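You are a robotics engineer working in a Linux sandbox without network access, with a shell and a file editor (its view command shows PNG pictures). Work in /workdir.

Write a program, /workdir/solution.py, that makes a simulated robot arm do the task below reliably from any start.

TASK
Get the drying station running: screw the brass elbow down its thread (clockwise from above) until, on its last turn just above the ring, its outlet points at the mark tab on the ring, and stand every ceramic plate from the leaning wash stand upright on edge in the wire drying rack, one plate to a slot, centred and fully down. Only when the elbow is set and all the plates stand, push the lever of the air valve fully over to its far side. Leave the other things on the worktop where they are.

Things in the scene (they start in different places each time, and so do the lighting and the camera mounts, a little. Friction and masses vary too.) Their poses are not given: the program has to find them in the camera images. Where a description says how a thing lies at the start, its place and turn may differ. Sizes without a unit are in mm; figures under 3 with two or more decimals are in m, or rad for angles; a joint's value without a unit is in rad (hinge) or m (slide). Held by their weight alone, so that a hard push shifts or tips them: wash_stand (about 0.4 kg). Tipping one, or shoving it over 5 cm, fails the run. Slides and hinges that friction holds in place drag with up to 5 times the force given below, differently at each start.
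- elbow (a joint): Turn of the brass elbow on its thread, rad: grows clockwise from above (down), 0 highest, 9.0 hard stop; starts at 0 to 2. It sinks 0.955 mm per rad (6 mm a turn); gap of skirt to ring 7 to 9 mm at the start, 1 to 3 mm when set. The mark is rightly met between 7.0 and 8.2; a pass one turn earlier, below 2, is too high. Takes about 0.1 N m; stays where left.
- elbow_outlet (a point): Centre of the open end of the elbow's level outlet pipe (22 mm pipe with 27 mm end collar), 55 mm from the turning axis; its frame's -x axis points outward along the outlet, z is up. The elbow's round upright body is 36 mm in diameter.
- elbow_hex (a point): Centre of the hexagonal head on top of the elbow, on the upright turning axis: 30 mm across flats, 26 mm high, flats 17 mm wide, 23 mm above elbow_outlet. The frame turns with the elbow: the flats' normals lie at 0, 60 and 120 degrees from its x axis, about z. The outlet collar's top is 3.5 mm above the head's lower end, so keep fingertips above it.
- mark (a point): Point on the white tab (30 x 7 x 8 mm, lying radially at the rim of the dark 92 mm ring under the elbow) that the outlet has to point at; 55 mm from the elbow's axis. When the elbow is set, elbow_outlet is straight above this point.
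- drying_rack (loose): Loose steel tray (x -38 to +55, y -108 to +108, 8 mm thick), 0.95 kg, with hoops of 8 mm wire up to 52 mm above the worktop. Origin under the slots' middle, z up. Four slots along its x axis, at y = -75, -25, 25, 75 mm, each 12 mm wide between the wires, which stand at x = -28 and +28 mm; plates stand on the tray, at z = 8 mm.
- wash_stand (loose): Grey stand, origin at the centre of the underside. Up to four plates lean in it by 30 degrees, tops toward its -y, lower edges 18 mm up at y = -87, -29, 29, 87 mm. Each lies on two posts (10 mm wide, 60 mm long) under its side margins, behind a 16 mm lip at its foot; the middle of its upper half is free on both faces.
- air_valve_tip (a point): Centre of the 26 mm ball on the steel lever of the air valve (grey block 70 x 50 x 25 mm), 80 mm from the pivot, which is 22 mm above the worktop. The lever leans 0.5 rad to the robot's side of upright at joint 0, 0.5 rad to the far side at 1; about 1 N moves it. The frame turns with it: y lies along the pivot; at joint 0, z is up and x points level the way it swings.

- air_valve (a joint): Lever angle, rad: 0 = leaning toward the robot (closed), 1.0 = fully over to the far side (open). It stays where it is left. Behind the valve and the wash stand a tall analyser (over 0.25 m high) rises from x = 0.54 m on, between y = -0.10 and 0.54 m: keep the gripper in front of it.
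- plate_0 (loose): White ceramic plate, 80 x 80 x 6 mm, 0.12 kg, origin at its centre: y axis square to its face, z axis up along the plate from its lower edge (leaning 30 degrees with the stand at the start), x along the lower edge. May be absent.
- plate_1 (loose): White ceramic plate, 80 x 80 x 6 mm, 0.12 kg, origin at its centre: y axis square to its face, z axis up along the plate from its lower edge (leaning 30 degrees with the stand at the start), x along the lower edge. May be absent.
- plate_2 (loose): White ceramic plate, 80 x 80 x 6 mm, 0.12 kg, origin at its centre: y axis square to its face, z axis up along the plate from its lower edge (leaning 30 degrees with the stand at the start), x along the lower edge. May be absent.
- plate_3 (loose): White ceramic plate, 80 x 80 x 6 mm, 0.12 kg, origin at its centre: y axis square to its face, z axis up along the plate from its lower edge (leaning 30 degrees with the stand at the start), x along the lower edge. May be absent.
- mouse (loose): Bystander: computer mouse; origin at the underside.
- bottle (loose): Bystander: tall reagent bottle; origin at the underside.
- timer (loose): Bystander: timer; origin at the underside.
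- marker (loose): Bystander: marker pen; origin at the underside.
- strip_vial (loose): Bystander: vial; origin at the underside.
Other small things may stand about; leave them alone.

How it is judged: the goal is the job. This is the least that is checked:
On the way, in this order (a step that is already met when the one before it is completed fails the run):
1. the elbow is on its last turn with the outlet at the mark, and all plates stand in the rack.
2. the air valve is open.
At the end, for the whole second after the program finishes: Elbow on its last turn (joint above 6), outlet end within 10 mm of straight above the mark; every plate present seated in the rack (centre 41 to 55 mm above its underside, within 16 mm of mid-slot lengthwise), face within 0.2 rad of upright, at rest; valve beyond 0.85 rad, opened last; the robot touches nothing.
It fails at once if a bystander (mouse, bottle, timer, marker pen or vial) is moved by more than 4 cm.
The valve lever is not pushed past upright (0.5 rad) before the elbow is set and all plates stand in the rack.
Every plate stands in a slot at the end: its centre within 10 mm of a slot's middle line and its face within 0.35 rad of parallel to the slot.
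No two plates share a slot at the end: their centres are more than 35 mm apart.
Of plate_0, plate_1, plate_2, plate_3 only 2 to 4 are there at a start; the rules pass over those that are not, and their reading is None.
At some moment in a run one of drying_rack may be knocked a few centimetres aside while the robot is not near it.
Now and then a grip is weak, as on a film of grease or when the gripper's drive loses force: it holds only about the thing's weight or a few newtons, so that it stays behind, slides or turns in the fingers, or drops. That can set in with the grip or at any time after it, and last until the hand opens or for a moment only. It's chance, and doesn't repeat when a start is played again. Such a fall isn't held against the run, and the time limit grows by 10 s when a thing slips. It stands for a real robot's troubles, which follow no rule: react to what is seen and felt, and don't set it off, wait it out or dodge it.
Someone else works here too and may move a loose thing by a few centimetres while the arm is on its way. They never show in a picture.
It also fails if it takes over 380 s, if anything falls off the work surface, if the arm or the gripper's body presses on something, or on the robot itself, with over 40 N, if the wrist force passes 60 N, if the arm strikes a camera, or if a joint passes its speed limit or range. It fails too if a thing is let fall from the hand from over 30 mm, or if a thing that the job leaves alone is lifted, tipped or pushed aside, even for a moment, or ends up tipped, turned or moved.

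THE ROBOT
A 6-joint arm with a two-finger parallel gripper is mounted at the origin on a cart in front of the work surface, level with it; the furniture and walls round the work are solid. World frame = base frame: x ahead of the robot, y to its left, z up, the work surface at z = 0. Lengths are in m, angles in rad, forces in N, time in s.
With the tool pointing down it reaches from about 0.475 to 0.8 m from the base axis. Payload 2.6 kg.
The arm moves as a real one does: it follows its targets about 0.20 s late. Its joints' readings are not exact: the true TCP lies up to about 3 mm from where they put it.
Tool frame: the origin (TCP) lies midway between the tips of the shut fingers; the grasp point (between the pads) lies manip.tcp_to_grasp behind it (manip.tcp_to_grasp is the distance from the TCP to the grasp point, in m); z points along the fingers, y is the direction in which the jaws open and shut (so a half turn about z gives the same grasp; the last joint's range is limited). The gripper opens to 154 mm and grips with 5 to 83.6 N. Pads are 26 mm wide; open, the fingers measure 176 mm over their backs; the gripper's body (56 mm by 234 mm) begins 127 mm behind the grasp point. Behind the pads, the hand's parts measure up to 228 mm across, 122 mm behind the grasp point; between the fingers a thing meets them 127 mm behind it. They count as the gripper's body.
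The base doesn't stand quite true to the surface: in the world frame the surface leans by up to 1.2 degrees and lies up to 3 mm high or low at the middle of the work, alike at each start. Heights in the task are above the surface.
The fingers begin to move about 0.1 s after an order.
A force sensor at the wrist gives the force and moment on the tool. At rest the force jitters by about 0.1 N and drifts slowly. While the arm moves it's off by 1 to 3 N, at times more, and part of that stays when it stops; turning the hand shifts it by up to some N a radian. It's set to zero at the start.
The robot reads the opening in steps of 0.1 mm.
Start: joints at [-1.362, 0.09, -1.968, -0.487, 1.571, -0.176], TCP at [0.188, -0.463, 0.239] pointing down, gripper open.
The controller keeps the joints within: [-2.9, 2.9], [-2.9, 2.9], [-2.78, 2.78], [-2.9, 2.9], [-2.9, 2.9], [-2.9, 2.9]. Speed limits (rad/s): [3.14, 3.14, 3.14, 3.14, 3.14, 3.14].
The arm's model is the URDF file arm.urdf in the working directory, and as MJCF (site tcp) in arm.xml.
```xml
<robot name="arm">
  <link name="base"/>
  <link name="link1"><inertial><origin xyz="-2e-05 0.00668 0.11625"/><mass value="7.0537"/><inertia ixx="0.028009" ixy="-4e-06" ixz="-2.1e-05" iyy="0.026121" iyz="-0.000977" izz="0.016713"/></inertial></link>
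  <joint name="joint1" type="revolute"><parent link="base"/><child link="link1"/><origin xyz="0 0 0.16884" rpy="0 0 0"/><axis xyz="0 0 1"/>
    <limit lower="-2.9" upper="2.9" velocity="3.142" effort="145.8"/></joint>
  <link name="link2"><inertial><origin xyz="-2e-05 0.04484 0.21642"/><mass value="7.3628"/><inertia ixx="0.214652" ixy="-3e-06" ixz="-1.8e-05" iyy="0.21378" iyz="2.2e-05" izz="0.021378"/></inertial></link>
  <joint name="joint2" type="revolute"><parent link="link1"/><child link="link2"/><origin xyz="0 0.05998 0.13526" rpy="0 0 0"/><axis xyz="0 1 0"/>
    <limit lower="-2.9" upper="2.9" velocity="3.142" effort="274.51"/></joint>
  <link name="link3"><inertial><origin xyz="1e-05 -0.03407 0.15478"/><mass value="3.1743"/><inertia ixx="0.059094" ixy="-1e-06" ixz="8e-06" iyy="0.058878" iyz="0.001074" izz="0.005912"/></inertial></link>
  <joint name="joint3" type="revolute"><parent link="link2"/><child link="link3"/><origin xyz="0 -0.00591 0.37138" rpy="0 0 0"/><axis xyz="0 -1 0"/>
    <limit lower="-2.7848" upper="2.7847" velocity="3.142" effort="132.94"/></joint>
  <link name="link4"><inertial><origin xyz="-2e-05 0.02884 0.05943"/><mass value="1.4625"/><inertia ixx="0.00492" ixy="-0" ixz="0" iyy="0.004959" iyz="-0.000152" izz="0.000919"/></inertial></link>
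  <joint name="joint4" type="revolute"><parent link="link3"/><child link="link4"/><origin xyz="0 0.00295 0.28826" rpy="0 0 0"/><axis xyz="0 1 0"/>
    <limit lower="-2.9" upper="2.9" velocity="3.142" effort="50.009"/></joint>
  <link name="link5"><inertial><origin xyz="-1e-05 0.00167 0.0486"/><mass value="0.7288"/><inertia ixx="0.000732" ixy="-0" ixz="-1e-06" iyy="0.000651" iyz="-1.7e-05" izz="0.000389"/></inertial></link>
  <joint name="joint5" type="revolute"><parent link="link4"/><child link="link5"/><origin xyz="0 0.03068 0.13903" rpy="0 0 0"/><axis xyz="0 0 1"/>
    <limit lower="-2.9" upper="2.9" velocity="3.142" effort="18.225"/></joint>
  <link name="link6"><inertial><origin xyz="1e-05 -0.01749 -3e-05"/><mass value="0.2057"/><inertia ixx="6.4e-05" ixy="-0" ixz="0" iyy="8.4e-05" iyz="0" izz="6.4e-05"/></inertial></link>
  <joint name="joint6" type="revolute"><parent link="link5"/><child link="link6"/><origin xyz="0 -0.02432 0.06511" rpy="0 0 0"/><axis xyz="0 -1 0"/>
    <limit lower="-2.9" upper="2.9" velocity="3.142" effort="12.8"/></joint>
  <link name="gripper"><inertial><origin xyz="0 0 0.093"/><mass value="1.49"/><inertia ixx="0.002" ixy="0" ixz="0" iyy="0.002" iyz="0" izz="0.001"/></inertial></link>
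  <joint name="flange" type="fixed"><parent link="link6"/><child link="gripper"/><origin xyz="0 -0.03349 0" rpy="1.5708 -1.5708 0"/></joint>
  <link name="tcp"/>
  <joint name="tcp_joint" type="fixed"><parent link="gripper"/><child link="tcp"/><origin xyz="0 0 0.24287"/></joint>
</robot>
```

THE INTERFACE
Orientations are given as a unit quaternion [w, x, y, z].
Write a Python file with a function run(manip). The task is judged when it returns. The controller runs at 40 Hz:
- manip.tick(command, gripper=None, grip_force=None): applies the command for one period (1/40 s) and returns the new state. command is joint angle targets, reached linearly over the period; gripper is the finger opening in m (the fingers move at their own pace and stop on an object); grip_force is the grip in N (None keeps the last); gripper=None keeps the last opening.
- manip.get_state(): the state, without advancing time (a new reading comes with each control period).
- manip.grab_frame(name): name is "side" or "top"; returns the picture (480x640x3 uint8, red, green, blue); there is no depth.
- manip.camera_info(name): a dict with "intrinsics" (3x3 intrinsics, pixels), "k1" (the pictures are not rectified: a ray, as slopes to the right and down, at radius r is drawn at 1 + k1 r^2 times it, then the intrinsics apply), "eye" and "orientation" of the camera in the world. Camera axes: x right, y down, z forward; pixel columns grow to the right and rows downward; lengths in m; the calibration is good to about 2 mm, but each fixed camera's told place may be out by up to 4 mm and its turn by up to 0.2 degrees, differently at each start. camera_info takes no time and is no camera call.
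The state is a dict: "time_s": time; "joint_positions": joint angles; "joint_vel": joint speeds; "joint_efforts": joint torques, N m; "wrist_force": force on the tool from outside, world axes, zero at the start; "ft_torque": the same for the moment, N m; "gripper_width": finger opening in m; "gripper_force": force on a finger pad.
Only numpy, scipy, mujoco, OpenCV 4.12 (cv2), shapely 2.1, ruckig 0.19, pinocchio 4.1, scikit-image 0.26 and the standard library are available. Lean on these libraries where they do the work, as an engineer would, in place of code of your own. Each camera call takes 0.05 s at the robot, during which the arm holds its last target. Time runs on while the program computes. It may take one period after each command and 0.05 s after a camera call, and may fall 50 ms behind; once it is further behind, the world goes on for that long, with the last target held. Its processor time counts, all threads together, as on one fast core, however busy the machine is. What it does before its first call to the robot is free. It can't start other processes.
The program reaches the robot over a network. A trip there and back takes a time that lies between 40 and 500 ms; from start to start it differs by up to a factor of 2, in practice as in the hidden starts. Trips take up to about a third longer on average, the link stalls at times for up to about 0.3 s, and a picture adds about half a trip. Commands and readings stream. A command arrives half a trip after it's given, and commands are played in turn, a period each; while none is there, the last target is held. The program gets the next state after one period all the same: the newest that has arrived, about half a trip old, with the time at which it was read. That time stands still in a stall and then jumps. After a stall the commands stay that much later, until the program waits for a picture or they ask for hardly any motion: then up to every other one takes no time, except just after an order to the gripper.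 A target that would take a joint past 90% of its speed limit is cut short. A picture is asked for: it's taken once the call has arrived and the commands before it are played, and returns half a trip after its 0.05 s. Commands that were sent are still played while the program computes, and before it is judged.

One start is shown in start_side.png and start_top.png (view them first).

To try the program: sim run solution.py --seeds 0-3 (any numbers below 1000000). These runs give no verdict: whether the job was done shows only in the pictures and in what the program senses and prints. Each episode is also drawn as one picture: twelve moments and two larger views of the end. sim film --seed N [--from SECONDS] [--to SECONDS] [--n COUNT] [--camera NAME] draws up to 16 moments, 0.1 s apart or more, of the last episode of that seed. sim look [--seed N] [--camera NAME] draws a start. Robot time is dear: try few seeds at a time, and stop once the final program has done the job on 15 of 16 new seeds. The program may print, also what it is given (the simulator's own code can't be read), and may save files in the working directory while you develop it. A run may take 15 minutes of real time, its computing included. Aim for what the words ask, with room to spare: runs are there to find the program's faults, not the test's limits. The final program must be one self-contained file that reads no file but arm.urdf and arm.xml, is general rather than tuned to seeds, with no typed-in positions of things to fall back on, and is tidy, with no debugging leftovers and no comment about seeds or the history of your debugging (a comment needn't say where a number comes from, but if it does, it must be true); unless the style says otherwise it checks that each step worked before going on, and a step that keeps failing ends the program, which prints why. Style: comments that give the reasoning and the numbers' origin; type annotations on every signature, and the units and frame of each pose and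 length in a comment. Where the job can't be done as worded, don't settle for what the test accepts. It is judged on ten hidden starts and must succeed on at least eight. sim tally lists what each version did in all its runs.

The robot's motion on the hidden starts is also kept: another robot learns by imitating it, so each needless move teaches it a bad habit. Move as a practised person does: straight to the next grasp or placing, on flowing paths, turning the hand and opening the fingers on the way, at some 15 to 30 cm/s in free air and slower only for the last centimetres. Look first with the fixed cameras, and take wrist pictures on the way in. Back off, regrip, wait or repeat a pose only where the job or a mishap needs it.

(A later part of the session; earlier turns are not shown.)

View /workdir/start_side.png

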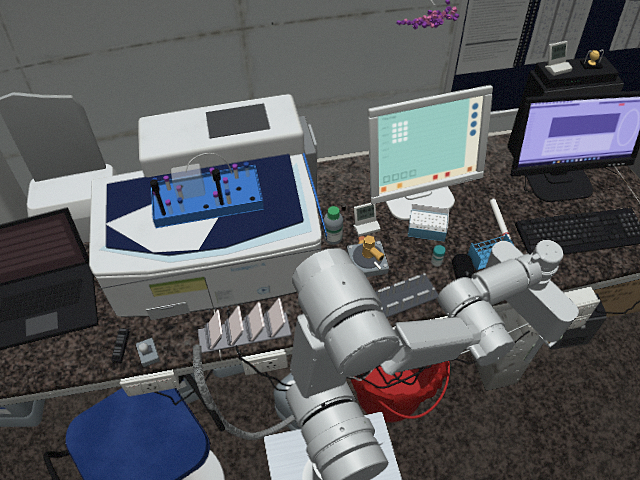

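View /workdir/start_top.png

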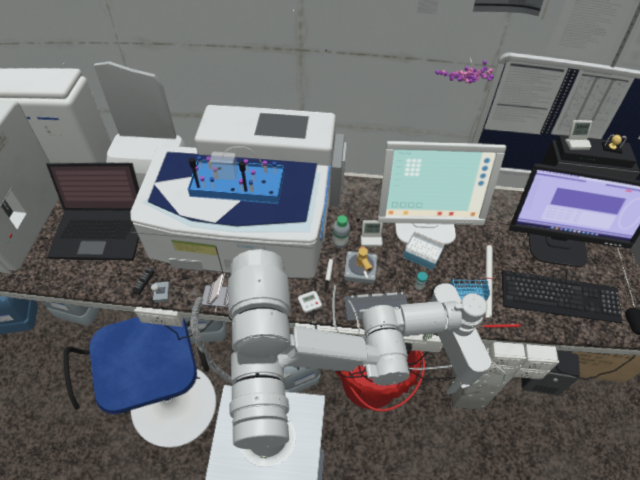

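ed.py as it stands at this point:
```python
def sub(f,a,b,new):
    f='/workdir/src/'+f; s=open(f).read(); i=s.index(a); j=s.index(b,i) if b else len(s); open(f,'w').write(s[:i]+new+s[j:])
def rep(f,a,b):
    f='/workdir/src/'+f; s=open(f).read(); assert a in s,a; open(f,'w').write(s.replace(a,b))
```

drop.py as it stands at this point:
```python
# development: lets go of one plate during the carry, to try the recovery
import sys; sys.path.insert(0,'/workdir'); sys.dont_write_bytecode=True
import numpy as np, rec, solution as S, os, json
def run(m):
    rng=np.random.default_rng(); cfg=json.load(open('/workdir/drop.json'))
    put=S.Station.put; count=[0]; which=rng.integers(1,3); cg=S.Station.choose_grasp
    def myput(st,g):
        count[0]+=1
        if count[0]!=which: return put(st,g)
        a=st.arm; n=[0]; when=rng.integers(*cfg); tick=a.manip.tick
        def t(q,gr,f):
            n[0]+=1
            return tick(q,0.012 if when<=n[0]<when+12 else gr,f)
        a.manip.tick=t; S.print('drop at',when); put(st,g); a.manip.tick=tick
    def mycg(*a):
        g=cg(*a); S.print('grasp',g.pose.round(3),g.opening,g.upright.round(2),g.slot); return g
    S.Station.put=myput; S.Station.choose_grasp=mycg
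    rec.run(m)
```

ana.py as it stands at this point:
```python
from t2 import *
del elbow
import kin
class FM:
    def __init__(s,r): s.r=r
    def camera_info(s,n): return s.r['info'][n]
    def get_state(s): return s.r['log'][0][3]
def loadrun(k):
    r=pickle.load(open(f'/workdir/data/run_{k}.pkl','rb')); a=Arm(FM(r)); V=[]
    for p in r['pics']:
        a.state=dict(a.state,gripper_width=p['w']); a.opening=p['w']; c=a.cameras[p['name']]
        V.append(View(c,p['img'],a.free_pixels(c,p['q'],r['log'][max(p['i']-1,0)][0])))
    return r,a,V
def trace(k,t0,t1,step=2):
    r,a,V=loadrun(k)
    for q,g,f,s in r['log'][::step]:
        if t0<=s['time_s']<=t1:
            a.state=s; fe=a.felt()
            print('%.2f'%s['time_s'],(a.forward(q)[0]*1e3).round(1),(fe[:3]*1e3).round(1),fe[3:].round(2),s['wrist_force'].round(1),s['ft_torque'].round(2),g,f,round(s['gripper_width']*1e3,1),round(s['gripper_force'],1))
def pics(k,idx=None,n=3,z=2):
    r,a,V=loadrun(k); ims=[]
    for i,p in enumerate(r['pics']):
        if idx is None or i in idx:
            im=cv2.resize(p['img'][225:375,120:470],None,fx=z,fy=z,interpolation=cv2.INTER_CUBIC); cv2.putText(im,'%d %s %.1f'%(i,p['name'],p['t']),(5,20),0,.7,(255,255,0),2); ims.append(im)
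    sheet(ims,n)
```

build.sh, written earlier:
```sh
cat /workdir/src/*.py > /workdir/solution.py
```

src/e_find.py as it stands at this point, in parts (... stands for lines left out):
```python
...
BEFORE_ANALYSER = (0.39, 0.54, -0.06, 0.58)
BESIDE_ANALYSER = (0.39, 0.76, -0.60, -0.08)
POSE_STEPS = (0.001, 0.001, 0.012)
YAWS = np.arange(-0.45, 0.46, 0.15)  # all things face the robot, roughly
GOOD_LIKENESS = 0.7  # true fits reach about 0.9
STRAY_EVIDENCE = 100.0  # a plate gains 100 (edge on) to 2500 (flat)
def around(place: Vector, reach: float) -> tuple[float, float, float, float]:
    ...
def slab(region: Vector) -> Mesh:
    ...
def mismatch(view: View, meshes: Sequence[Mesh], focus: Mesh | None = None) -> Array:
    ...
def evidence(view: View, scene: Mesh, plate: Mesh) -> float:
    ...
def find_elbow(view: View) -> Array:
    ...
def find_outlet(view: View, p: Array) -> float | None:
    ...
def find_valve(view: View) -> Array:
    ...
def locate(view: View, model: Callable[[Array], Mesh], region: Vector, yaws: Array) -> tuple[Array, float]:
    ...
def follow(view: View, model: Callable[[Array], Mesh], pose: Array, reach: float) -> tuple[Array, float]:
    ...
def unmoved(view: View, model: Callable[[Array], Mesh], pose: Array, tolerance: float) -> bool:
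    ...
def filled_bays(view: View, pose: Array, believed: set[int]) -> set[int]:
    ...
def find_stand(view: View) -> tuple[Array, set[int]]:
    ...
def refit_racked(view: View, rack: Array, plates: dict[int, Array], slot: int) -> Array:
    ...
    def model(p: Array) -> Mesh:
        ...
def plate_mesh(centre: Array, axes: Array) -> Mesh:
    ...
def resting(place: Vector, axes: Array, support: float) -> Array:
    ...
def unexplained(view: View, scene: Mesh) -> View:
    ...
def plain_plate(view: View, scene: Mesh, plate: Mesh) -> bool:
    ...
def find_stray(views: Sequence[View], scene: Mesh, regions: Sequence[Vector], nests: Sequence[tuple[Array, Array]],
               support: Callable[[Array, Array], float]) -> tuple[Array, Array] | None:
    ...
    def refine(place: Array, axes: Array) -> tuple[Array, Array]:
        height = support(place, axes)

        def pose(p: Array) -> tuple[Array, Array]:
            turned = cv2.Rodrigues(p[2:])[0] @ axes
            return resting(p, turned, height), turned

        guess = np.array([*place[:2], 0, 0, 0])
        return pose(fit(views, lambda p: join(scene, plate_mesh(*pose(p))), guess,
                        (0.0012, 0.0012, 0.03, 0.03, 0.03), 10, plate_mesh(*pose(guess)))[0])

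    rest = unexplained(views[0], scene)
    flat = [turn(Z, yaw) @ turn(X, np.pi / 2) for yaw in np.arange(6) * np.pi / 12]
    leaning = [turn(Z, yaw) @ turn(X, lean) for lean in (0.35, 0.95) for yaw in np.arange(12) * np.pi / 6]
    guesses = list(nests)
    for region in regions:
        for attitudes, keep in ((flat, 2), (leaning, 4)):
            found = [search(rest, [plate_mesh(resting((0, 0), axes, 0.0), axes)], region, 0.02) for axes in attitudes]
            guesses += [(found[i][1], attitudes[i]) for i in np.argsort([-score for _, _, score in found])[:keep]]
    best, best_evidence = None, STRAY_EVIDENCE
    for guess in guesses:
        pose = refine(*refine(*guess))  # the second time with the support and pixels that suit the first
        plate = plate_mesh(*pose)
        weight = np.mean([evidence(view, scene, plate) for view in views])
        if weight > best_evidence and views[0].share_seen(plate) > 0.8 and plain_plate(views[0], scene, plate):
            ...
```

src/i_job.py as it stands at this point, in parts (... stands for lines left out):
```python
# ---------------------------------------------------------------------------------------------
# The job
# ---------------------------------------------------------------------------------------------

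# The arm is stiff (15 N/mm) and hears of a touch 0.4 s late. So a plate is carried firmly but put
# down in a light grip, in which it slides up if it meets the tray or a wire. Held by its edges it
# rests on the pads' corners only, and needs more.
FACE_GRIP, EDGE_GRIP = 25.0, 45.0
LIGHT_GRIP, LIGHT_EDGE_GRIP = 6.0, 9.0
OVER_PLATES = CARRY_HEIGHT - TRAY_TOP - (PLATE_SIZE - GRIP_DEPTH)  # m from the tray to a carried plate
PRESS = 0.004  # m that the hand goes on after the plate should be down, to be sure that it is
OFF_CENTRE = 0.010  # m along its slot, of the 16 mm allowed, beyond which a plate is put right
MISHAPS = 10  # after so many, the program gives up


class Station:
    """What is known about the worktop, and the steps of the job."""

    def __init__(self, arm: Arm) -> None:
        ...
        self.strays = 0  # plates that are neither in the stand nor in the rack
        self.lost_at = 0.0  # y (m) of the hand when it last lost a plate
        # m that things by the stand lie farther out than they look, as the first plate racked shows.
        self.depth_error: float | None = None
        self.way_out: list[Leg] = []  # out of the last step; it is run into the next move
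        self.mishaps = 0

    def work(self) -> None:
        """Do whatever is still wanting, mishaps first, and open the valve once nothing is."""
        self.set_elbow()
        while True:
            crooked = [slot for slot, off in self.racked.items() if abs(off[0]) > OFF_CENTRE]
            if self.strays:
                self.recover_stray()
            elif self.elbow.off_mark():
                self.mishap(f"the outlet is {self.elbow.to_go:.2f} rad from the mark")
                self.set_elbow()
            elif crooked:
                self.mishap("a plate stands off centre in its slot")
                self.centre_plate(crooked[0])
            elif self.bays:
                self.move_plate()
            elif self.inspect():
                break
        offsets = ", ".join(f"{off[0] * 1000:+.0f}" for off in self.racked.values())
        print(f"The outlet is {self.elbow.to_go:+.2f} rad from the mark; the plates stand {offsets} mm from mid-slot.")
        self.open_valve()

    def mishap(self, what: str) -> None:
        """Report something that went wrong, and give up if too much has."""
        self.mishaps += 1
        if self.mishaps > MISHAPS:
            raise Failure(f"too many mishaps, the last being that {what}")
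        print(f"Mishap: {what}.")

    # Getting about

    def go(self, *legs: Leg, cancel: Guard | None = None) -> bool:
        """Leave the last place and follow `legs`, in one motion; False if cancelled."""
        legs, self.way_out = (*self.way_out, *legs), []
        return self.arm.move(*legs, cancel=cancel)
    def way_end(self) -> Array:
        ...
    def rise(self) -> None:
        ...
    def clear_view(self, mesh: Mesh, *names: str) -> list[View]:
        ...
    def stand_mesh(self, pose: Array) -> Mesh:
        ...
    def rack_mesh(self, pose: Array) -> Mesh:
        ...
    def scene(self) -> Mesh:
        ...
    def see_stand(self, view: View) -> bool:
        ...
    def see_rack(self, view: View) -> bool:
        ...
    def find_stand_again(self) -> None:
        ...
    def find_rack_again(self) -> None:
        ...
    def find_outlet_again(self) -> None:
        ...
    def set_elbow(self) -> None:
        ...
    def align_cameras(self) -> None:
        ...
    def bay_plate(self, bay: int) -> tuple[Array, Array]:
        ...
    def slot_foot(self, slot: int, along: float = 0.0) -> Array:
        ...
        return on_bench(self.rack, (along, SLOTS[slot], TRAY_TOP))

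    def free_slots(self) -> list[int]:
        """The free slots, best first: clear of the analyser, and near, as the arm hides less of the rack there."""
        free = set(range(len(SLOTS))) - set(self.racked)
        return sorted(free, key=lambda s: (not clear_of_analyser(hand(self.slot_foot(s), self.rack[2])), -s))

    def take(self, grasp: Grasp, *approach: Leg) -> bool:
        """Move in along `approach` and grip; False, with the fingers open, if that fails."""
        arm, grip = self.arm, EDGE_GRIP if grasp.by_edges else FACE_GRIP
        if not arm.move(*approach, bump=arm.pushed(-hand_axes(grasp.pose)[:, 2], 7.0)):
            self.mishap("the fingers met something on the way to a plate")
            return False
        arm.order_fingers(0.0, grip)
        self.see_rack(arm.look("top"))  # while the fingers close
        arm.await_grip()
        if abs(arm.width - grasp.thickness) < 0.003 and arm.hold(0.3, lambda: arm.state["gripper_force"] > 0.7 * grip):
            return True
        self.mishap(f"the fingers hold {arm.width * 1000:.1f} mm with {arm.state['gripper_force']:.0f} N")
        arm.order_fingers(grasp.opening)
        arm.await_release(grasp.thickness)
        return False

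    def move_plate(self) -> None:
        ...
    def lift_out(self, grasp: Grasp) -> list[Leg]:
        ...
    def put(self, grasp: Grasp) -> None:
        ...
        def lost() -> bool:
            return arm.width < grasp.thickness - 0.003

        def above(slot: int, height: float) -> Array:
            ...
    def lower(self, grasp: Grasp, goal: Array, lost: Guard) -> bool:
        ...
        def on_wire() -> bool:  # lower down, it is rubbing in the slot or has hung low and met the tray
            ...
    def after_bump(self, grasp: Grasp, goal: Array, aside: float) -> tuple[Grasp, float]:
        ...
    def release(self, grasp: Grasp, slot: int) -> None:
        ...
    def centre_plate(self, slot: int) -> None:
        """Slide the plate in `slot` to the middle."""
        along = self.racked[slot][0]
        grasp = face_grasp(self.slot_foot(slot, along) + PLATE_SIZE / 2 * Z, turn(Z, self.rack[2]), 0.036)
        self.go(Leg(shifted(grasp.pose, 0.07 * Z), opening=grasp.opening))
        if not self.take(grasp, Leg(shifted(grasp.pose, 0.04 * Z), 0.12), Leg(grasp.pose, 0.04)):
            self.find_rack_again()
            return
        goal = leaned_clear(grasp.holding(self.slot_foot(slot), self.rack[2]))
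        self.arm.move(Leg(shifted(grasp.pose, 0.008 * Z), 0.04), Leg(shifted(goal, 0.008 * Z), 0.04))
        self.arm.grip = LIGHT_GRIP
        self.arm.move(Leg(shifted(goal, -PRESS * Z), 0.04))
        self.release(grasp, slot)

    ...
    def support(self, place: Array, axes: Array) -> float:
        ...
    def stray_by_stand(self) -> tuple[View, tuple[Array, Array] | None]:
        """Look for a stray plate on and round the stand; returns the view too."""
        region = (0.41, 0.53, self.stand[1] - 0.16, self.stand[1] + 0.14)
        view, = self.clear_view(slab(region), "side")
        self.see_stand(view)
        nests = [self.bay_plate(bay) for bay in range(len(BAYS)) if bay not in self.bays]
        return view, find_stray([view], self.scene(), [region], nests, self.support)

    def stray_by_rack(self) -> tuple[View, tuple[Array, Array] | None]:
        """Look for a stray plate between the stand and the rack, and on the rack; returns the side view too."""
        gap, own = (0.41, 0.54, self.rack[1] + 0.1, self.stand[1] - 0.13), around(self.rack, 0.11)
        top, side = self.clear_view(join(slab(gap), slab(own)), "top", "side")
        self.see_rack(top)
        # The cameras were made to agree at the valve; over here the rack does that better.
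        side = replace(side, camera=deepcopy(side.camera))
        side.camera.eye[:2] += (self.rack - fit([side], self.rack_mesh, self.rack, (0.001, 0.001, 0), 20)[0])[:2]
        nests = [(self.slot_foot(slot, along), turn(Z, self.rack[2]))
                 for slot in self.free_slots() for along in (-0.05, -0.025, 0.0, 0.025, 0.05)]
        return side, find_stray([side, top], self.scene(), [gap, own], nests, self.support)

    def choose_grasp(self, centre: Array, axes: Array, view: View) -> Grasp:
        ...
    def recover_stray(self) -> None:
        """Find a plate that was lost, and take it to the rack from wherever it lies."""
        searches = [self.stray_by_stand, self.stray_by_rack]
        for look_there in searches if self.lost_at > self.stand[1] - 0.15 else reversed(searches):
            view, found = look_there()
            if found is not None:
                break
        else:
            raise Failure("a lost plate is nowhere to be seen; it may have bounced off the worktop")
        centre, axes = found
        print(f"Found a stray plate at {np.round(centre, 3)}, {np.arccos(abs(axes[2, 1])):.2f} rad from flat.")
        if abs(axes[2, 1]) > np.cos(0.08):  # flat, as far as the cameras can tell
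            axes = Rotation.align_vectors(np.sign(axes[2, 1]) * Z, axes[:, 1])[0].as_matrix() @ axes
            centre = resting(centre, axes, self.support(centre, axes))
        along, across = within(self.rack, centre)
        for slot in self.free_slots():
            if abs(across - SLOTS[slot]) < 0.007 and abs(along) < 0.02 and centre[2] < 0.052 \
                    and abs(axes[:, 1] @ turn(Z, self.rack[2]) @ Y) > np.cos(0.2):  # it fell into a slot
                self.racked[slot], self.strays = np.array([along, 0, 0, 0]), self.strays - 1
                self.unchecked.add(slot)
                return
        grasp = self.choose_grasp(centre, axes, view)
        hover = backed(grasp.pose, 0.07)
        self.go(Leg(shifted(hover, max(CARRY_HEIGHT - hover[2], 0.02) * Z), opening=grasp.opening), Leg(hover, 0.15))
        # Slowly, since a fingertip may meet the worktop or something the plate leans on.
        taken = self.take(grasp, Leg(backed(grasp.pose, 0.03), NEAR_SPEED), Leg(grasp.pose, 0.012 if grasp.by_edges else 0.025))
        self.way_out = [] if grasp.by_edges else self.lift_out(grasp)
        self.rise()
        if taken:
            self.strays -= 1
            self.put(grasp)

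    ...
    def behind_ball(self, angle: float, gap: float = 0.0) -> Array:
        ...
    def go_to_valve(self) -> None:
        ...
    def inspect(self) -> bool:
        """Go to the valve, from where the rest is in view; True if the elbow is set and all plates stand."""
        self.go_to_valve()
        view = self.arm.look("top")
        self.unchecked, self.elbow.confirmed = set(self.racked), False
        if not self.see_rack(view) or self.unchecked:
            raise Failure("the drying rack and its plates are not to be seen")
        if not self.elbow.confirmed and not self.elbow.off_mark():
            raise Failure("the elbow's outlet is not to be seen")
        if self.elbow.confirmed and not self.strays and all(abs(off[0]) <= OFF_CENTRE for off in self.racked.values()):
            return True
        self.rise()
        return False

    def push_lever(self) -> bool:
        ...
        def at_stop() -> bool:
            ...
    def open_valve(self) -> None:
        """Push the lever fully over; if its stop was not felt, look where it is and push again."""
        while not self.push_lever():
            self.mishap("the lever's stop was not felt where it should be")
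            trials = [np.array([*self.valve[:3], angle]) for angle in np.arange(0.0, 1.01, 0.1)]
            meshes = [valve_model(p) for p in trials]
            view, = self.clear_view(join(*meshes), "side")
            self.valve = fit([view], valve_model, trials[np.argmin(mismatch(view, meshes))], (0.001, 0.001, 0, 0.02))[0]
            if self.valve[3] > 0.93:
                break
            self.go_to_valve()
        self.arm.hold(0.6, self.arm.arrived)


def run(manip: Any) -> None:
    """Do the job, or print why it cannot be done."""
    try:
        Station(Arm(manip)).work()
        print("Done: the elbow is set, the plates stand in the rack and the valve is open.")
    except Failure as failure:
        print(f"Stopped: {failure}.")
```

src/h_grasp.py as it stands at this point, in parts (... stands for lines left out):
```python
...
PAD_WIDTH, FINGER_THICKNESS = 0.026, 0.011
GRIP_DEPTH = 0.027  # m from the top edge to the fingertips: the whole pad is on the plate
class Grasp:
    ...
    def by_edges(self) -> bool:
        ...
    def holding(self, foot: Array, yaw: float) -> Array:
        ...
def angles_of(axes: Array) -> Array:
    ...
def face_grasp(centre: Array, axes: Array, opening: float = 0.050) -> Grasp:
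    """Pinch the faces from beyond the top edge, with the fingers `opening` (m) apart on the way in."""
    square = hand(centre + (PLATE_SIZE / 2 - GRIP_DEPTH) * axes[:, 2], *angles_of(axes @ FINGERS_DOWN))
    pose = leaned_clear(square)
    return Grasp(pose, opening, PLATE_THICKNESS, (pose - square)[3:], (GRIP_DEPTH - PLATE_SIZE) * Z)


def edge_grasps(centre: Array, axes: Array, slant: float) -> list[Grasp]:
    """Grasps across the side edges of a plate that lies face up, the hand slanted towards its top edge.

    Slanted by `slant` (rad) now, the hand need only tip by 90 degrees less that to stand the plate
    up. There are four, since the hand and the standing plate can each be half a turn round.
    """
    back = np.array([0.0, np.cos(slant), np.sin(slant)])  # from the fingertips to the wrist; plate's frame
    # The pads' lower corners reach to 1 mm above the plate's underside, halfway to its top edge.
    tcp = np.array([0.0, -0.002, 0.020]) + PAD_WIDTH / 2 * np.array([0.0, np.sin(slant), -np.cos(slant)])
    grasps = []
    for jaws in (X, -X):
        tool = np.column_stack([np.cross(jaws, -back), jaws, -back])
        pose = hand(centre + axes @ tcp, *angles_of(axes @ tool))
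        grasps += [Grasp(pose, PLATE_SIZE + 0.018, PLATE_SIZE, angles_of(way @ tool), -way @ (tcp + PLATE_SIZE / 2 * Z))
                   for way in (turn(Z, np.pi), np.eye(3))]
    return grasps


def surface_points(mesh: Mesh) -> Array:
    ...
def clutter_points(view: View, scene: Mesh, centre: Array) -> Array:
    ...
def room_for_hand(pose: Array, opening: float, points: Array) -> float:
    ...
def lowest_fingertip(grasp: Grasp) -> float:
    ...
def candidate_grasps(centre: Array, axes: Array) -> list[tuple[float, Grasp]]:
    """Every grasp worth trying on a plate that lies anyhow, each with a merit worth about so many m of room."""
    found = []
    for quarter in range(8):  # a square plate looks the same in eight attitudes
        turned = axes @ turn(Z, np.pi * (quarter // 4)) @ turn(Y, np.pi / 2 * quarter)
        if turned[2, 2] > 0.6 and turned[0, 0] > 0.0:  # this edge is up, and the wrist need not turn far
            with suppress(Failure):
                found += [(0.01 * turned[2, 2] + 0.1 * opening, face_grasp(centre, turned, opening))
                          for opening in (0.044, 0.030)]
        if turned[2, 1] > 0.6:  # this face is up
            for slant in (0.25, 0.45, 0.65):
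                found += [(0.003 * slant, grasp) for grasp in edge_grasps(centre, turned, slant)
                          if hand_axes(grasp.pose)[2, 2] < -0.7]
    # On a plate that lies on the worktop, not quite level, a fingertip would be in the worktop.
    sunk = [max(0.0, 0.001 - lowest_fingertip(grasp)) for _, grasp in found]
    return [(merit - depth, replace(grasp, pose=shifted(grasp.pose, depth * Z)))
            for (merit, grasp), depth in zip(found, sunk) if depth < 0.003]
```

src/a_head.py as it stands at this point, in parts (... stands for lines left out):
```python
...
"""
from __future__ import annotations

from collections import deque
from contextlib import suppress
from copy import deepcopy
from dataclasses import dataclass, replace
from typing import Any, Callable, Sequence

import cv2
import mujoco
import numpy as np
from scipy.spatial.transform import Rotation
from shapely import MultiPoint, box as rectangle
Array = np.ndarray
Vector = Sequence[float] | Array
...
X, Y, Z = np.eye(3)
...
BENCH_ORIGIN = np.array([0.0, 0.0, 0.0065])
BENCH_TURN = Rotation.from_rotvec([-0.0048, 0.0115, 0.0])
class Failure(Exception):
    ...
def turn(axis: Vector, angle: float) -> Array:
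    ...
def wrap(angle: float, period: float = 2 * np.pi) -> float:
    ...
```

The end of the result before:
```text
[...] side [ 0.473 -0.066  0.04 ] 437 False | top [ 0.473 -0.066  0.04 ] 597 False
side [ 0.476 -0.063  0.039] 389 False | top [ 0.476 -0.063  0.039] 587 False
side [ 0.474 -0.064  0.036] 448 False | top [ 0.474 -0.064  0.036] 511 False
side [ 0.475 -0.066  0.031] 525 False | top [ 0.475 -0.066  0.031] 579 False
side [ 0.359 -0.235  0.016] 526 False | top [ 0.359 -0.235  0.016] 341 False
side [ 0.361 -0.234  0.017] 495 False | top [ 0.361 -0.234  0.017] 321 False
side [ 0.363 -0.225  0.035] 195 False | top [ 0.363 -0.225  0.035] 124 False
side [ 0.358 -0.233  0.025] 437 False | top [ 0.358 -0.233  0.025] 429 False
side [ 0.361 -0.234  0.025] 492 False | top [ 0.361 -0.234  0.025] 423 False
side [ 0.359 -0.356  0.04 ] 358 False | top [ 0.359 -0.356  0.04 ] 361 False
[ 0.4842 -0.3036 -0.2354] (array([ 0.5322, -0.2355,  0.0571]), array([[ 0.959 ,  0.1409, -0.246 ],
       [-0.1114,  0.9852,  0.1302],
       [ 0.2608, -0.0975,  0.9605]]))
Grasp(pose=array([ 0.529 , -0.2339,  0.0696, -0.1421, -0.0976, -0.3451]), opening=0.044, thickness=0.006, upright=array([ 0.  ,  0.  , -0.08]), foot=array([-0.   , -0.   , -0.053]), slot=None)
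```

```bash
cd /workdir; python - <<'E'
from ed import *
rep('e_find.py',"views[0].share_seen(plate) > 0.8 and plain_plate(views[0], scene, plate):","views[0].share_seen(plate) > 0.8 and any(plain_plate(v, scene, plate) for v in views):")
rep('i_job.py',"gap, own = (0.41, 0.54, self.rack[1] + 0.1, self.stand[1] - 0.13), around(self.rack, 0.11)","gap = (*STRAY_DEPTH, self.rack[1] + 0.1, self.stand[1] - 0.13)\n        own = (STRAY_DEPTH[0], 0.59, self.rack[1] - 0.15, self.rack[1] + 0.1)")
rep('i_job.py',"region = (0.41, 0.53, self","region = (*STRAY_DEPTH, self")
rep('i_job.py',"MISHAPS = 10","STRAY_DEPTH = (0.41, 0.54)  # x (m) between the worktop's front edge and the analyser\nMISHAPS = 10")
E
sh build.sh; echo '[62,85]' > drop.json; sim run drop.py --seeds 14,0,13,5,8 | cut -c1-200 | grep -vE "drawn|follow|unmoved.*True"
```

```text
seed 14: ran (54.55 s, 9.39 s of it while the program computed)
  peaks (forces smoothed over 0.04 s; joint_speed as a share of its limit): {'wrist_N': 26.37, 'joint_speed': 0.7}; upsets: ['drying_rack knocked at 23.5 s']
  printed:
    19.7 drop at 75
    22.9 Mishap: the plate slipped out of the fingers.
    27.1 The rack has moved by 43 mm.
    30.8 Found a stray plate at [ 0.478 -0.175  0.004], 0.03 rad from flat.
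    30.9 grasp [ 0.471 -0.182  0.009  0.748  0.    -0.65 ] 0.098 [-1.57  0.    0.92] 3
    39.5 Mishap: the plate slipped out of the fingers.
    53.1 Stopped: a lost plate is nowhere to be seen; it may have bounced off the worktop.
    data/run_0.36864.pkl
seed 0: ran (88.02 s, 5.89 s of it while the program computed)
  peaks (forces smoothed over 0.04 s; joint_speed as a share of its limit): {'wrist_N': 28.63, 'joint_speed': 0.72}; upsets: ['drying_rack knocked at 52.2 s']
  printed:
    18.5 drop at 73
    21.6 Mishap: the plate slipped out of the fingers.
    31.1 Found a stray plate at [ 0.466 -0.222  0.048], 1.43 rad from flat.
    31.2 grasp [ 0.465 -0.224  0.061 -0.238  0.14   0.008] 0.044 [0. 0. 0.] None
    45.4     refit_racked (3, [3.7, -0.4, 6.8, 17.2])
    55.2     refit_racked (2, [6.1, 0.2, -5.0, -7.4])
    55.2     refit_racked (3, [12.8, -1.1, 16.9, 3.0])
    55.2 The rack has moved by 30 mm.
    60.8 Mishap: a plate stands off centre in its slot.
    64.1     refit_racked (1, [-0.1, -0.2, 5.6, -13.8])
    71.3     refit_racked (3, [-3.7, -0.4, 9.9, -5.4])
    82.0     refit_racked (0, [1.2, -1.1, 7.6, -15.0])
    82.0     refit_racked (1, [0.2, -0.0, 7.7, -12.4])
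    82.0     refit_racked (2, [6.9, 0.5, -3.9, -8.0])
    82.1     refit_racked (3, [-4.4, -0.3, 11.1, -5.4])
    82.1 The outlet is +0.02 rad from the mark; the plates stand -4, +7, +0, +1 mm from mid-slot.
    86.1 The lever's stop was felt +2 mm from where expected.
    86.5 Done: the elbow is set, the plates stand in the rack and the valve is open.
    data/run_0.40180.pkl
seed 13: ran (49.69 s, 9.17 s of it while the program computed)
  peaks (forces smoothed over 0.04 s; joint_speed as a share of its limit): {'wrist_N': 22.39, 'joint_speed': 0.75}; upsets: ['drying_rack was moved 32 mm at 2.0 s']
  printed:
    18.9 drop at 62
    21.4 Mishap: the plate slipped out of the fingers.
    29.5 Found a stray plate at [ 0.571 -0.207  0.009], 0.13 rad from flat.
    29.6 grasp [ 0.577 -0.212  0.014 -0.671 -0.124  0.429] 0.098 [ 1.57  0.   -1.12] 3
    38.1 Mishap: the fingers hold 0.4 mm with 0 N.
    48.2 Found a stray plate at [ 0.567 -0.213  0.007], 0.08 rad from flat.
    48.3 Stopped: a fallen plate lies where the fingers cannot get at it.
    data/run_0.37415.pkl
seed 5: ran (38.38 s, 5.64 s of it while the program computed)
  peaks (forces smoothed over 0.04 s; joint_speed as a share of its limit): {'wrist_N': 12.03, 'joint_speed': 0.74}; upsets: ['drying_rack knocked at 24.4 s']
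  printed:
    20.7 drop at 71
    23.2 Mishap: the plate slipped out of the fingers.
    27.3 The rack has moved by 32 mm.
    37.0 Stopped: a lost plate is nowhere to be seen; it may have bounced off the worktop.
    data/run_0.37114.pkl
seed 8: ran (47.31 s, 4.72 s of it while the program computed)
  peaks (forces smoothed over 0.04 s; joint_speed as a share of its limit): {'wrist_N': 34.42, 'joint_speed': 0.72}; upsets: ['drying_rack was moved 16 mm at 2.9 s', 'drying_rack knocked at 29.3 s']
  printed:
    28.9     refit_racked (3, [4.7, -0.9, 8.4, 1.5])
    29.1 drop at 65
    31.7     unmoved ('top', False, 0.54)
    31.7 Mishap: the rack is not where it was.
    33.6     refit_racked (3, [27.3, 0.4, 9.2, 31.9])
    33.6 The rack has moved by 32 mm.
    33.6 Mishap: the plate slipped out of the fingers.
    45.9 Stopped: a lost plate is nowhere to be seen; it may have bounced off the worktop.
    data/run_0.37341.pkl
5 run
```

```bash
cd /workdir; python -c "
from ana import *
ims=[]
for k,idx in (('0.36864',(6,7,8,9,10)),('0.37415',(6,7,8,9)),('0.37114',(6,7)),('0.37341',(-4,-3,-2,-1))):
  r,a,V=loadrun(k)
  for i in idx:
    im=cv2.resize(V[i].image[235:365,190:470],None,fx=2,fy=2,interpolation=cv2.INTER_CUBIC); cv2.putText(im,'%s %d %s %.1f'%(k,i,r['pics'][i]['name'],r['pics'][i]['t']),(5,20),0,.6,(255,255,0),2); ims.append(im)
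sheet(ims,3)
trace('0.36864',36.6,39.6,5)" | cut -c1-150
```

View /tmp/a.png

```text
36.62 [ 464.4 -188.    20.7] [ 461.6 -190.    25.2] [ 0.75  0.   -0.65] [0.3 0.6 0.1] [-0.64  0.72  0.  ] 0.098 6.0 98.0 0.0
36.75 [ 465.1 -187.4   19.5] [ 462.1 -189.2   23.9] [ 0.75  0.   -0.65] [ 0.2  0.3 -0.1] [-0.63  0.73 -0.01] 0.098 6.0 98.0 0.0
36.83 [ 465.7 -186.7   18.3] [ 462.5 -188.6   23. ] [ 0.75  0.   -0.65] [-0.1  0.7  0.3] [-0.64  0.72 -0.01] 0.098 6.0 98.0 0.0
37.00 [ 466.4 -186.1   17.1] [ 463.1 -187.5   21.3] [ 0.75  0.   -0.65] [-0.   0.7 -0.3] [-0.64  0.74 -0.01] 0.098 6.0 98.0 0.0
37.12 [ 467.1 -185.5   15.9] [ 463.6 -186.8   20.1] [ 0.75  0.   -0.65] [ 0.5  0.2 -0.4] [-0.64  0.73 -0.02] 0.098 6.0 98.0 0.0
37.24 [ 467.7 -184.9   14.7] [ 464.1 -185.9   18.9] [ 0.75  0.   -0.65] [0.3 0.2 0.1] [-0.64  0.73 -0.01] 0.098 6.0 98.0 0.0
37.38 [ 468.4 -184.3   13.5] [ 465.4 -186.1   17.9] [ 0.75  0.   -0.65] [ 0.7 -0.3  0.2] [-0.65  0.72 -0.02] 0.098 6.0 98.0 0.0
37.47 [ 469.1 -183.6   12.3] [ 466.  -185.9   17.1] [ 0.75  0.   -0.65] [-0.1  0.6  0.1] [-0.64  0.73 -0.01] 0.098 6.0 98.0 0.0
37.63 [ 469.7 -183.    11.1] [ 467.2 -185.2   15.7] [ 0.75  0.   -0.65] [-0.2  0.5  0.2] [-0.63  0.72 -0.  ] 0.098 6.0 98.0 0.0
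37.73 [ 470.4 -182.4   10. ] [ 467.7 -184.8   14.7] [ 0.75  0.   -0.65] [ 0.3  0.2 -0. ] [-0.65  0.73 -0.01] 0.098 6.0 98.0 0.0
37.88 [ 470.8 -182.     9.2] [ 468.5 -184.2   13.3] [ 0.75  0.   -0.65] [ 0.6 -0.   0. ] [-0.65  0.73  0.  ] 0.098 6.0 98.0 0.0
37.99 [ 471.  -181.9    8.9] [ 469.1 -183.6   12.2] [ 0.75  0.   -0.65] [0.3 0.6 0.3] [-0.64  0.73 -0.01] 0.098 6.0 98.0 0.0
38.13 [ 471.  -181.9    8.9] [ 469.8 -183.    10.8] [ 0.75  0.   -0.65] [0.5 0.3 0. ] [-0.64  0.72 -0.01] 0.0 45.0 98.0 0.0
38.62 [ 471.  -181.9    8.9] [ 471.1 -181.9    9. ] [ 0.75 -0.   -0.65] [-0.3  0.2  1.1] [-0.57  0.77  0.05] 0.0 45.0 77.1 45.0
38.75 [ 471.  -181.9    9.1] [ 471.1 -181.9    9. ] [ 0.75 -0.   -0.65] [-0.2  0.2  1.5] [-0.56  0.74  0.06] 0.0 45.0 77.0 45.0
38.87 [ 471.  -181.9   13.4] [ 471.1 -181.9    9. ] [ 0.75 -0.   -0.65] [-0.3  0.1  1.3] [-0.54  0.74  0.06] 0.0 45.0 77.0 45.0
39.00 [ 471.  -181.9   28.3] [ 471.1 -181.9    9. ] [ 0.75 -0.   -0.65] [-0.6 -0.3  1.6] [-0.52  0.72  0.06] 0.0 45.0 77.0 45.0
39.13 [ 471.  -181.9   51.7] [ 471.1 -181.9    9. ] [ 0.75 -0.   -0.65] [-0.3 -0.1  1.6] [-0.52  0.74  0.06] 0.0 45.0 77.0 45.0
39.26 [ 471.  -181.9   76.8] [ 470.6 -181.9   12.2] [ 0.75  0.   -0.65] [-0.1  0.8 -4. ] [-0.82  0.97  0.02] 0.0 45.0 77.0 45.0
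39.38 [ 471.  -181.9   99. ] [ 471.9 -183.9   25.8] [ 0.75 -0.   -0.65] [ 0.9 -0.3 -3.3] [-0.87  0.98 -0.  ] 0.0 45.0 76.9 45.0
39.49 [ 471.  -181.9  109.1] [ 472.8 -184.6   43.2] [ 0.75 -0.   -0.65] [ 0.4  0.8 -1.9] [-0.82  0.95  0.  ] 0.0 45.0 76.9 45.0
```

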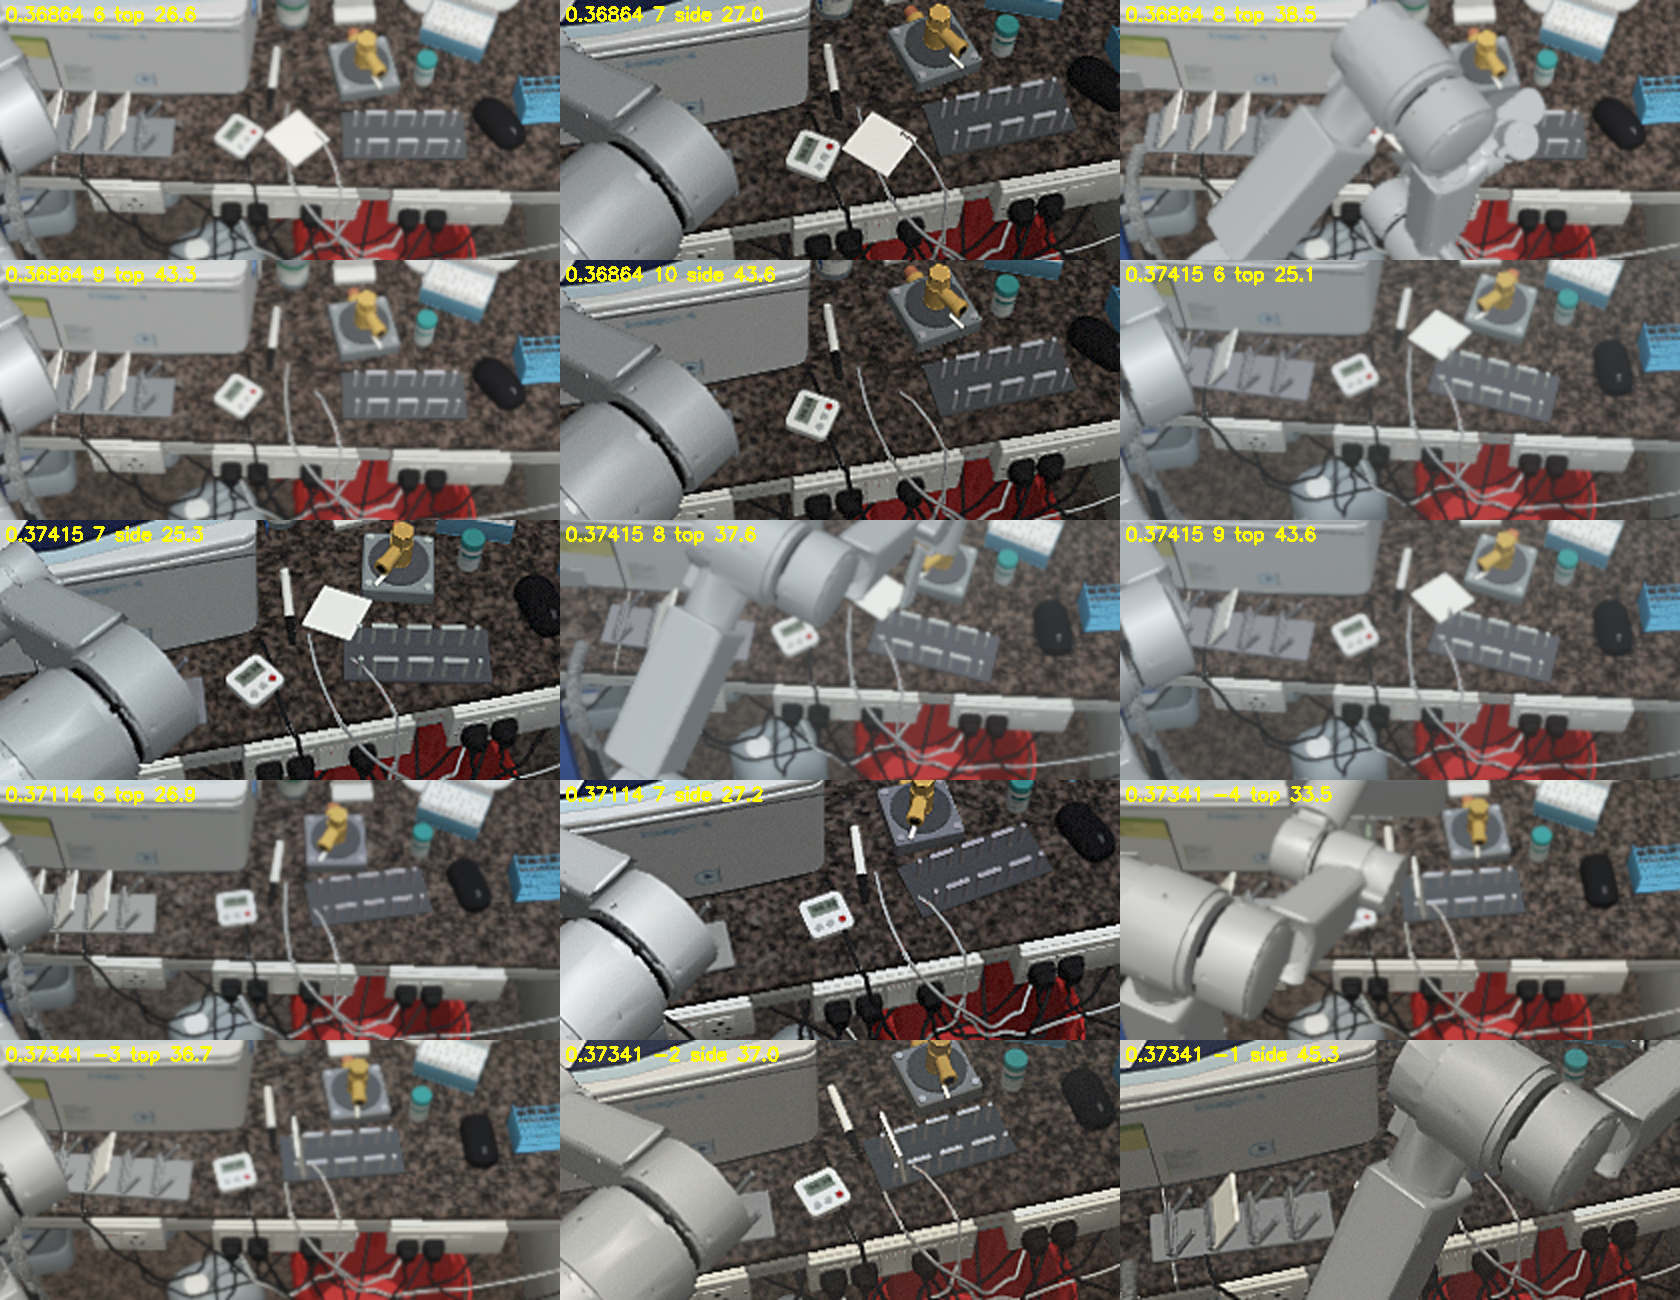

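```bash
cd /workdir; python - <<'E'
from ed import *
f='i_job.py'
rep(f,"return arm.width < grasp.thickness - 0.003","return arm.width < grasp.thickness / 2")
rep(f,"if abs(arm.width - grasp.thickness) < 0.003 and arm.hold(","# The pads' corners sink some mm into a plate's edges.\n        sound = abs(arm.width - grasp.thickness) < (0.006 if grasp.by_edges else 0.002)\n        if sound and arm.hold(")
rep(f,"FACE_GRIP, EDGE_GRIP = 25.0, 45.0","FACE_GRIP, EDGE_GRIP = 25.0, 30.0")
rep(f,"np.cos(0.08):  # flat, as far as the cameras can tell","np.cos(0.17):  # flat, as far as the cameras can tell")
sub(f,"    def work(self)","    def mishap",'''    def work(self) -> None:
        """Do whatever is still wanting, mishaps first, and open the valve once nothing is."""
        self.set_elbow()
        while True:
            if self.strays:
                self.recover_stray()
            elif self.elbow.off_mark():
                self.mishap(f"the outlet is {self.elbow.to_go:.2f} rad from the mark")
                self.set_elbow()
            elif self.off_centre():
                self.centre_plate(self.off_centre()[0])
            elif self.bays:
                self.move_plate()
            elif self.inspect():
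                break
        self.open_valve()
        # A knock on the rack meanwhile may have slid plates along their slots.
        self.see_rack(self.arm.look("top"))
        while self.off_centre():
            self.rise()
            self.centre_plate(self.off_centre()[0])
            self.find_rack_again()
        if self.strays:
            raise Failure("a plate has left the rack since the valve was opened")
        offsets = ", ".join(f"{off[0] * 1000:+.0f}" for off in self.racked.values())
        print(f"Done: the outlet is {self.elbow.to_go:+.2f} rad from the mark, the plates stand {offsets} mm "
              "from mid-slot, and the valve is open.")

''')
rep(f,'''        print("Done: the elbow is set, the plates stand in the rack and the valve is open.")\n''','')
rep(f,'''    def take(self''','''    def off_centre(self) -> list[int]:
        """The slots whose plates were seen too far from the middle."""
        return [slot for slot, off in self.racked.items() if abs(off[0]) > OFF_CENTRE]

    def take(self''')
rep(f,"all(abs(off[0]) <= OFF_CENTRE for off in self.racked.values())","not self.off_centre()")
rep(f,"        along = self.racked[slot][0]\n","        along = self.racked[slot][0]\n        self.mishap(f\"a plate stands {along * 1000:+.0f} mm from the middle of its slot\")\n")
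rep(f,"                break\n            self.go_to_valve()\n        self.arm.hold(0.6, self.arm.arrived)\n","                return\n            self.go_to_valve()\n")
f='h_grasp.py'
rep(f,"grasps += [Grasp(pose, PLATE_SIZE + 0.018, PLATE_SIZE, angles_of(way @ tool), -way @ (tcp + PLATE_SIZE / 2 * Z))\n                   for way in (turn(Z, np.pi), np.eye(3))]","grasps += [Grasp(pose, opening, PLATE_SIZE, angles_of(way @ tool), -way @ (tcp + PLATE_SIZE / 2 * Z))\n                   for way in (turn(Z, np.pi), np.eye(3))]")
rep(f,"axes: Array, slant: float) -> list","axes: Array, slant: float, opening: float) -> list")
rep(f,'''            for slant in (0.25, 0.45, 0.65):
                found += [(0.003 * slant, grasp) for grasp in edge_grasps(centre, turned, slant)
                          if hand_axes(grasp.pose)[2, 2] < -0.7]''','''            for slant, play in product((0.25, 0.45, 0.65), (0.018, 0.010)):
                found += [(0.003 * slant + 0.3 * play, grasp) for grasp in edge_grasps(centre, turned, slant, PLATE_SIZE + play)
                          if hand_axes(grasp.pose)[2, 2] < -0.7]''')
rep('a_head.py',"from typing","from itertools import product\nfrom typing")
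open('/workdir/flat.py','w').write('''# development: lays one plate down between stand and rack, to try the recovery
import sys; sys.path.insert(0,'/workdir'); sys.dont_write_bytecode=True
import numpy as np, rec, solution as S
def run(m):
    rng=np.random.default_rng()
    put=S.Station.put; count=[0]; which=rng.integers(1,3); cg=S.Station.choose_grasp
    def myput(st,g):
        count[0]+=1
        if count[0]!=which: return put(st,g)
        p=S.hand((rng.uniform(.45,.48),st.rack[1]+.115,.175),rng.uniform(-.3,.3),-.3)
        st.go(S.Leg(p),S.Leg(S.shifted(p,(0,0,-.115)),.1)); st.arm.hold(.5); st.arm.order_fingers(.1); st.arm.hold(1)
        st.strays+=1; st.lost_at=p[1]; S.print('laid down')
    def mycg(*a):
        g=cg(*a); S.print('grasp',g.pose.round(3),g.opening,g.upright.round(2),g.slot); return g
    S.Station.put=myput; S.Station.choose_grasp=mycg
    rec.run(m)
''')
s=open('/workdir/flat.py').read().replace("st.rack[1]+.115,.175),rng.uniform(-.3,.3),-.3)","st.rack[1]+.18,.175),rng.uniform(-.3,.3),.35)")
open('/workdir/flat.py','w').write(s)
E
sh build.sh; sim run flat.py --seeds 3,4,11,15 | cut -c1-200 | grep -vE "drawn|follow|unmoved.*True"
```

```text
seed 3: ran (79.53 s, 5.01 s of it while the program computed)
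  peaks (forces smoothed over 0.04 s; joint_speed as a share of its limit): {'wrist_N': 28.25, 'joint_speed': 0.81}; upsets: ['drying_rack was moved 25 mm at 1.7 s', 'drying_rack knocked at 41.7 s']
  printed:
    27.1     refit_racked (3, [6.9, -0.8, 5.5, 2.0])
    31.8 laid down
    38.7 Found a stray plate at [ 0.483 -0.125  0.012], 0.19 rad from flat.
    38.9 grasp [ 0.483 -0.133  0.014  1.664 -0.029 -0.637] 0.098 [-1.57 -0.    1.12] 2
    61.9     refit_racked (2, [4.4, 1.0, 13.3, -14.6])
    61.9     refit_racked (3, [-16.4, -0.9, 4.2, 14.5])
    63.2 Mishap: the plate slipped out of the fingers.
    67.3 Found a stray plate at [0.459 0.161 0.054], 1.10 rad from flat.
    67.4 grasp [ 0.459  0.155  0.066 -0.016  0.469 -0.018] 0.044 [0. 0. 0.] None
    73.4     refit_racked (2, [6.0, 1.9, 22.3, -19.2])
    73.4     refit_racked (3, [-15.2, -0.4, 14.2, 13.5])
    73.5 The rack has moved by 31 mm.
    76.5     unmoved ('top', False, 0.39)
    76.5 Mishap: the rack is not where it was.
    78.1 Stopped: the drying rack is not to be seen.
    data/run_0.40199.pkl
seed 4: ran (82.48 s, 5.13 s of it while the program computed)
  peaks (forces smoothed over 0.04 s; joint_speed as a share of its limit): {'wrist_N': 28.84, 'joint_speed': 0.85}
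  printed:
    23.6 laid down
    32.2 Found a stray plate at [ 0.462 -0.16   0.004], 0.02 rad from flat.
    32.4 grasp [ 0.461 -0.169  0.009  1.429  0.    -0.65 ] 0.098 [-1.57  0.    0.92] 3
    55.5     refit_racked (3, [-0.2, -0.0, 1.6, -10.9])
    66.1     refit_racked (2, [0.8, -0.8, 0.9, -2.2])
    76.7     refit_racked (1, [-0.8, -1.5, 0.6, -6.6])
    76.7     refit_racked (2, [1.0, -1.0, -3.7, -2.7])
    76.8     refit_racked (3, [0.6, 0.2, -4.1, -12.2])
    80.7 The lever's stop was felt +1 mm from where expected.
    81.0 Done: the outlet is +0.01 rad from the mark, the plates stand +1, +1, -1 mm from mid-slot, and the valve is open.
    data/run_0.39396.pkl
seed 11: ran (212.27 s, 40.08 s of it while the program computed)
  peaks (forces smoothed over 0.04 s; joint_speed as a share of its limit): {'wrist_N': 28.4, 'joint_speed': 0.74}; upsets: ['drying_rack knocked at 33.0 s']
  printed:
    27.3     refit_racked (3, [5.1, -0.6, 3.8, -25.3])
    32.2 laid down
    36.4     refit_racked (3, [-9.1, -0.4, 5.1, -16.1])
    36.4 The rack has moved by 20 mm.
    40.2 Found a stray plate at [ 0.474 -0.155  0.026], 0.61 rad from flat.
    40.3 grasp [ 0.478 -0.154  0.037 -0.001 -0.022  0.036] 0.098 [ 1.57  0.   -0.92] 2
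    47.3     refit_racked (3, [9.1, 1.7, -38.8, 88.5])
    47.3 The rack has moved by 6 mm.
    47.7 Mishap: the fingers hold 0.4 mm with 0 N.
    55.9 Found a stray plate at [ 0.472 -0.15   0.027], 0.62 rad from flat.
    56.0 grasp [ 0.476 -0.15   0.037 -0.004  0.034  0.032] 0.098 [ 1.57  0.   -0.92] 2
    63.4 Mishap: the fingers hold 0.4 mm with 0 N.
    71.3 Found a stray plate at [ 0.472 -0.149  0.026], 0.62 rad from flat.
    71.4 grasp [ 0.477 -0.15   0.036 -0.009  0.01   0.032] 0.098 [ 1.57  0.   -0.92] 2
    78.8 Mishap: the fingers hold 0.4 mm with 0 N.
    87.9 Found a stray plate at [ 0.47  -0.151  0.028], 0.62 rad from flat.
    88.1 grasp [ 0.475 -0.151  0.038 -0.016  0.064  0.036] 0.098 [ 1.57  0.   -0.92] 2
    95.5 Mishap: the fingers hold 0.4 mm with 0 N.
    103.6 Found a stray plate at [ 0.472 -0.149  0.027], 0.62 rad from flat.
    103.7 grasp [ 0.476 -0.15   0.037 -0.01   0.034  0.033] 0.098 [ 1.57  0.   -0.92] 2
    111.2 Mishap: the fingers hold 0.4 mm with 0 N.
    119.8 Found a stray plate at [ 0.47  -0.151  0.028], 0.62 rad from flat.
    120.0 grasp [ 0.475 -0.151  0.038 -0.024  0.057  0.036] 0.09 [ 1.57  0.   -0.92] 2
    127.3 Mishap: the fingers hold 0.4 mm with 0 N.
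    135.1 Found a stray plate at [ 0.472 -0.149  0.026], 0.62 rad from flat.
    135.2 grasp [ 0.477 -0.149  0.036 -0.013  0.01   0.032] 0.098 [ 1.57  0.   -0.92] 2
    142.6 Mishap: the fingers hold 0.4 mm with 0 N.
    150.6 Found a stray plate at [ 0.471 -0.15   0.028], 0.62 rad from flat.
    150.7 grasp [ 0.475 -0.15   0.038 -3.138 -0.063 -0.035] 0.098 [-1.57  0.    0.92] 2
    159.9 Mishap: the fingers hold 0.4 mm with 0 N.
    169.6 Found a stray plate at [ 0.471 -0.15   0.027], 0.62 rad from flat.
    169.8 grasp [ 0.476 -0.15   0.037 -0.002  0.038  0.033] 0.098 [ 1.57  0.   -0.92] 2
    177.2 Mishap: the fingers hold 0.4 mm with 0 N.
    185.3 Found a stray plate at [ 0.473 -0.151  0.024], 0.39 rad from flat.
    185.4 grasp [ 0.471 -0.158  0.032 -1.62   0.218  0.326] 0.098 [ 1.57  0.   -0.92] 2
    194.0 Mishap: the fingers hold 0.4 mm with 0 N.
    203.2 Found a stray plate at [ 0.471 -0.149  0.027], 0.62 rad from flat.
    203.3 grasp [ 0.475 -0.15   0.038 -0.009  0.045  0.034] 0.098 [ 1.57  0.   -0.92] 2
    210.8 Stopped: too many mishaps, the last being that the fingers hold 0.4 mm with 0 N.
    data/run_0.39721.pkl
seed 15: ran (56.05 s, 4.83 s of it while the program computed)
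  peaks (forces smoothed over 0.04 s; joint_speed as a share of its limit): {'wrist_N': 16.73, 'joint_speed': 0.79}; upsets: ['drying_rack knocked at 34.1 s']
  printed:
    28.3     refit_racked (3, [4.0, -0.2, 6.9, -11.1])
    33.4 laid down
    41.9 Found a stray plate at [ 0.457 -0.16   0.005], 0.03 rad from flat.
    42.0 grasp [ 0.454 -0.168  0.007  1.295  0.    -0.45 ] 0.098 [-1.57 -0.    1.12] 2
    54.6 Stopped: the hand cannot reach [ 0.486 -0.307  0.17  -1.61  -0.     1.11 ].
    data/run_0.36699.pkl
4 run
```

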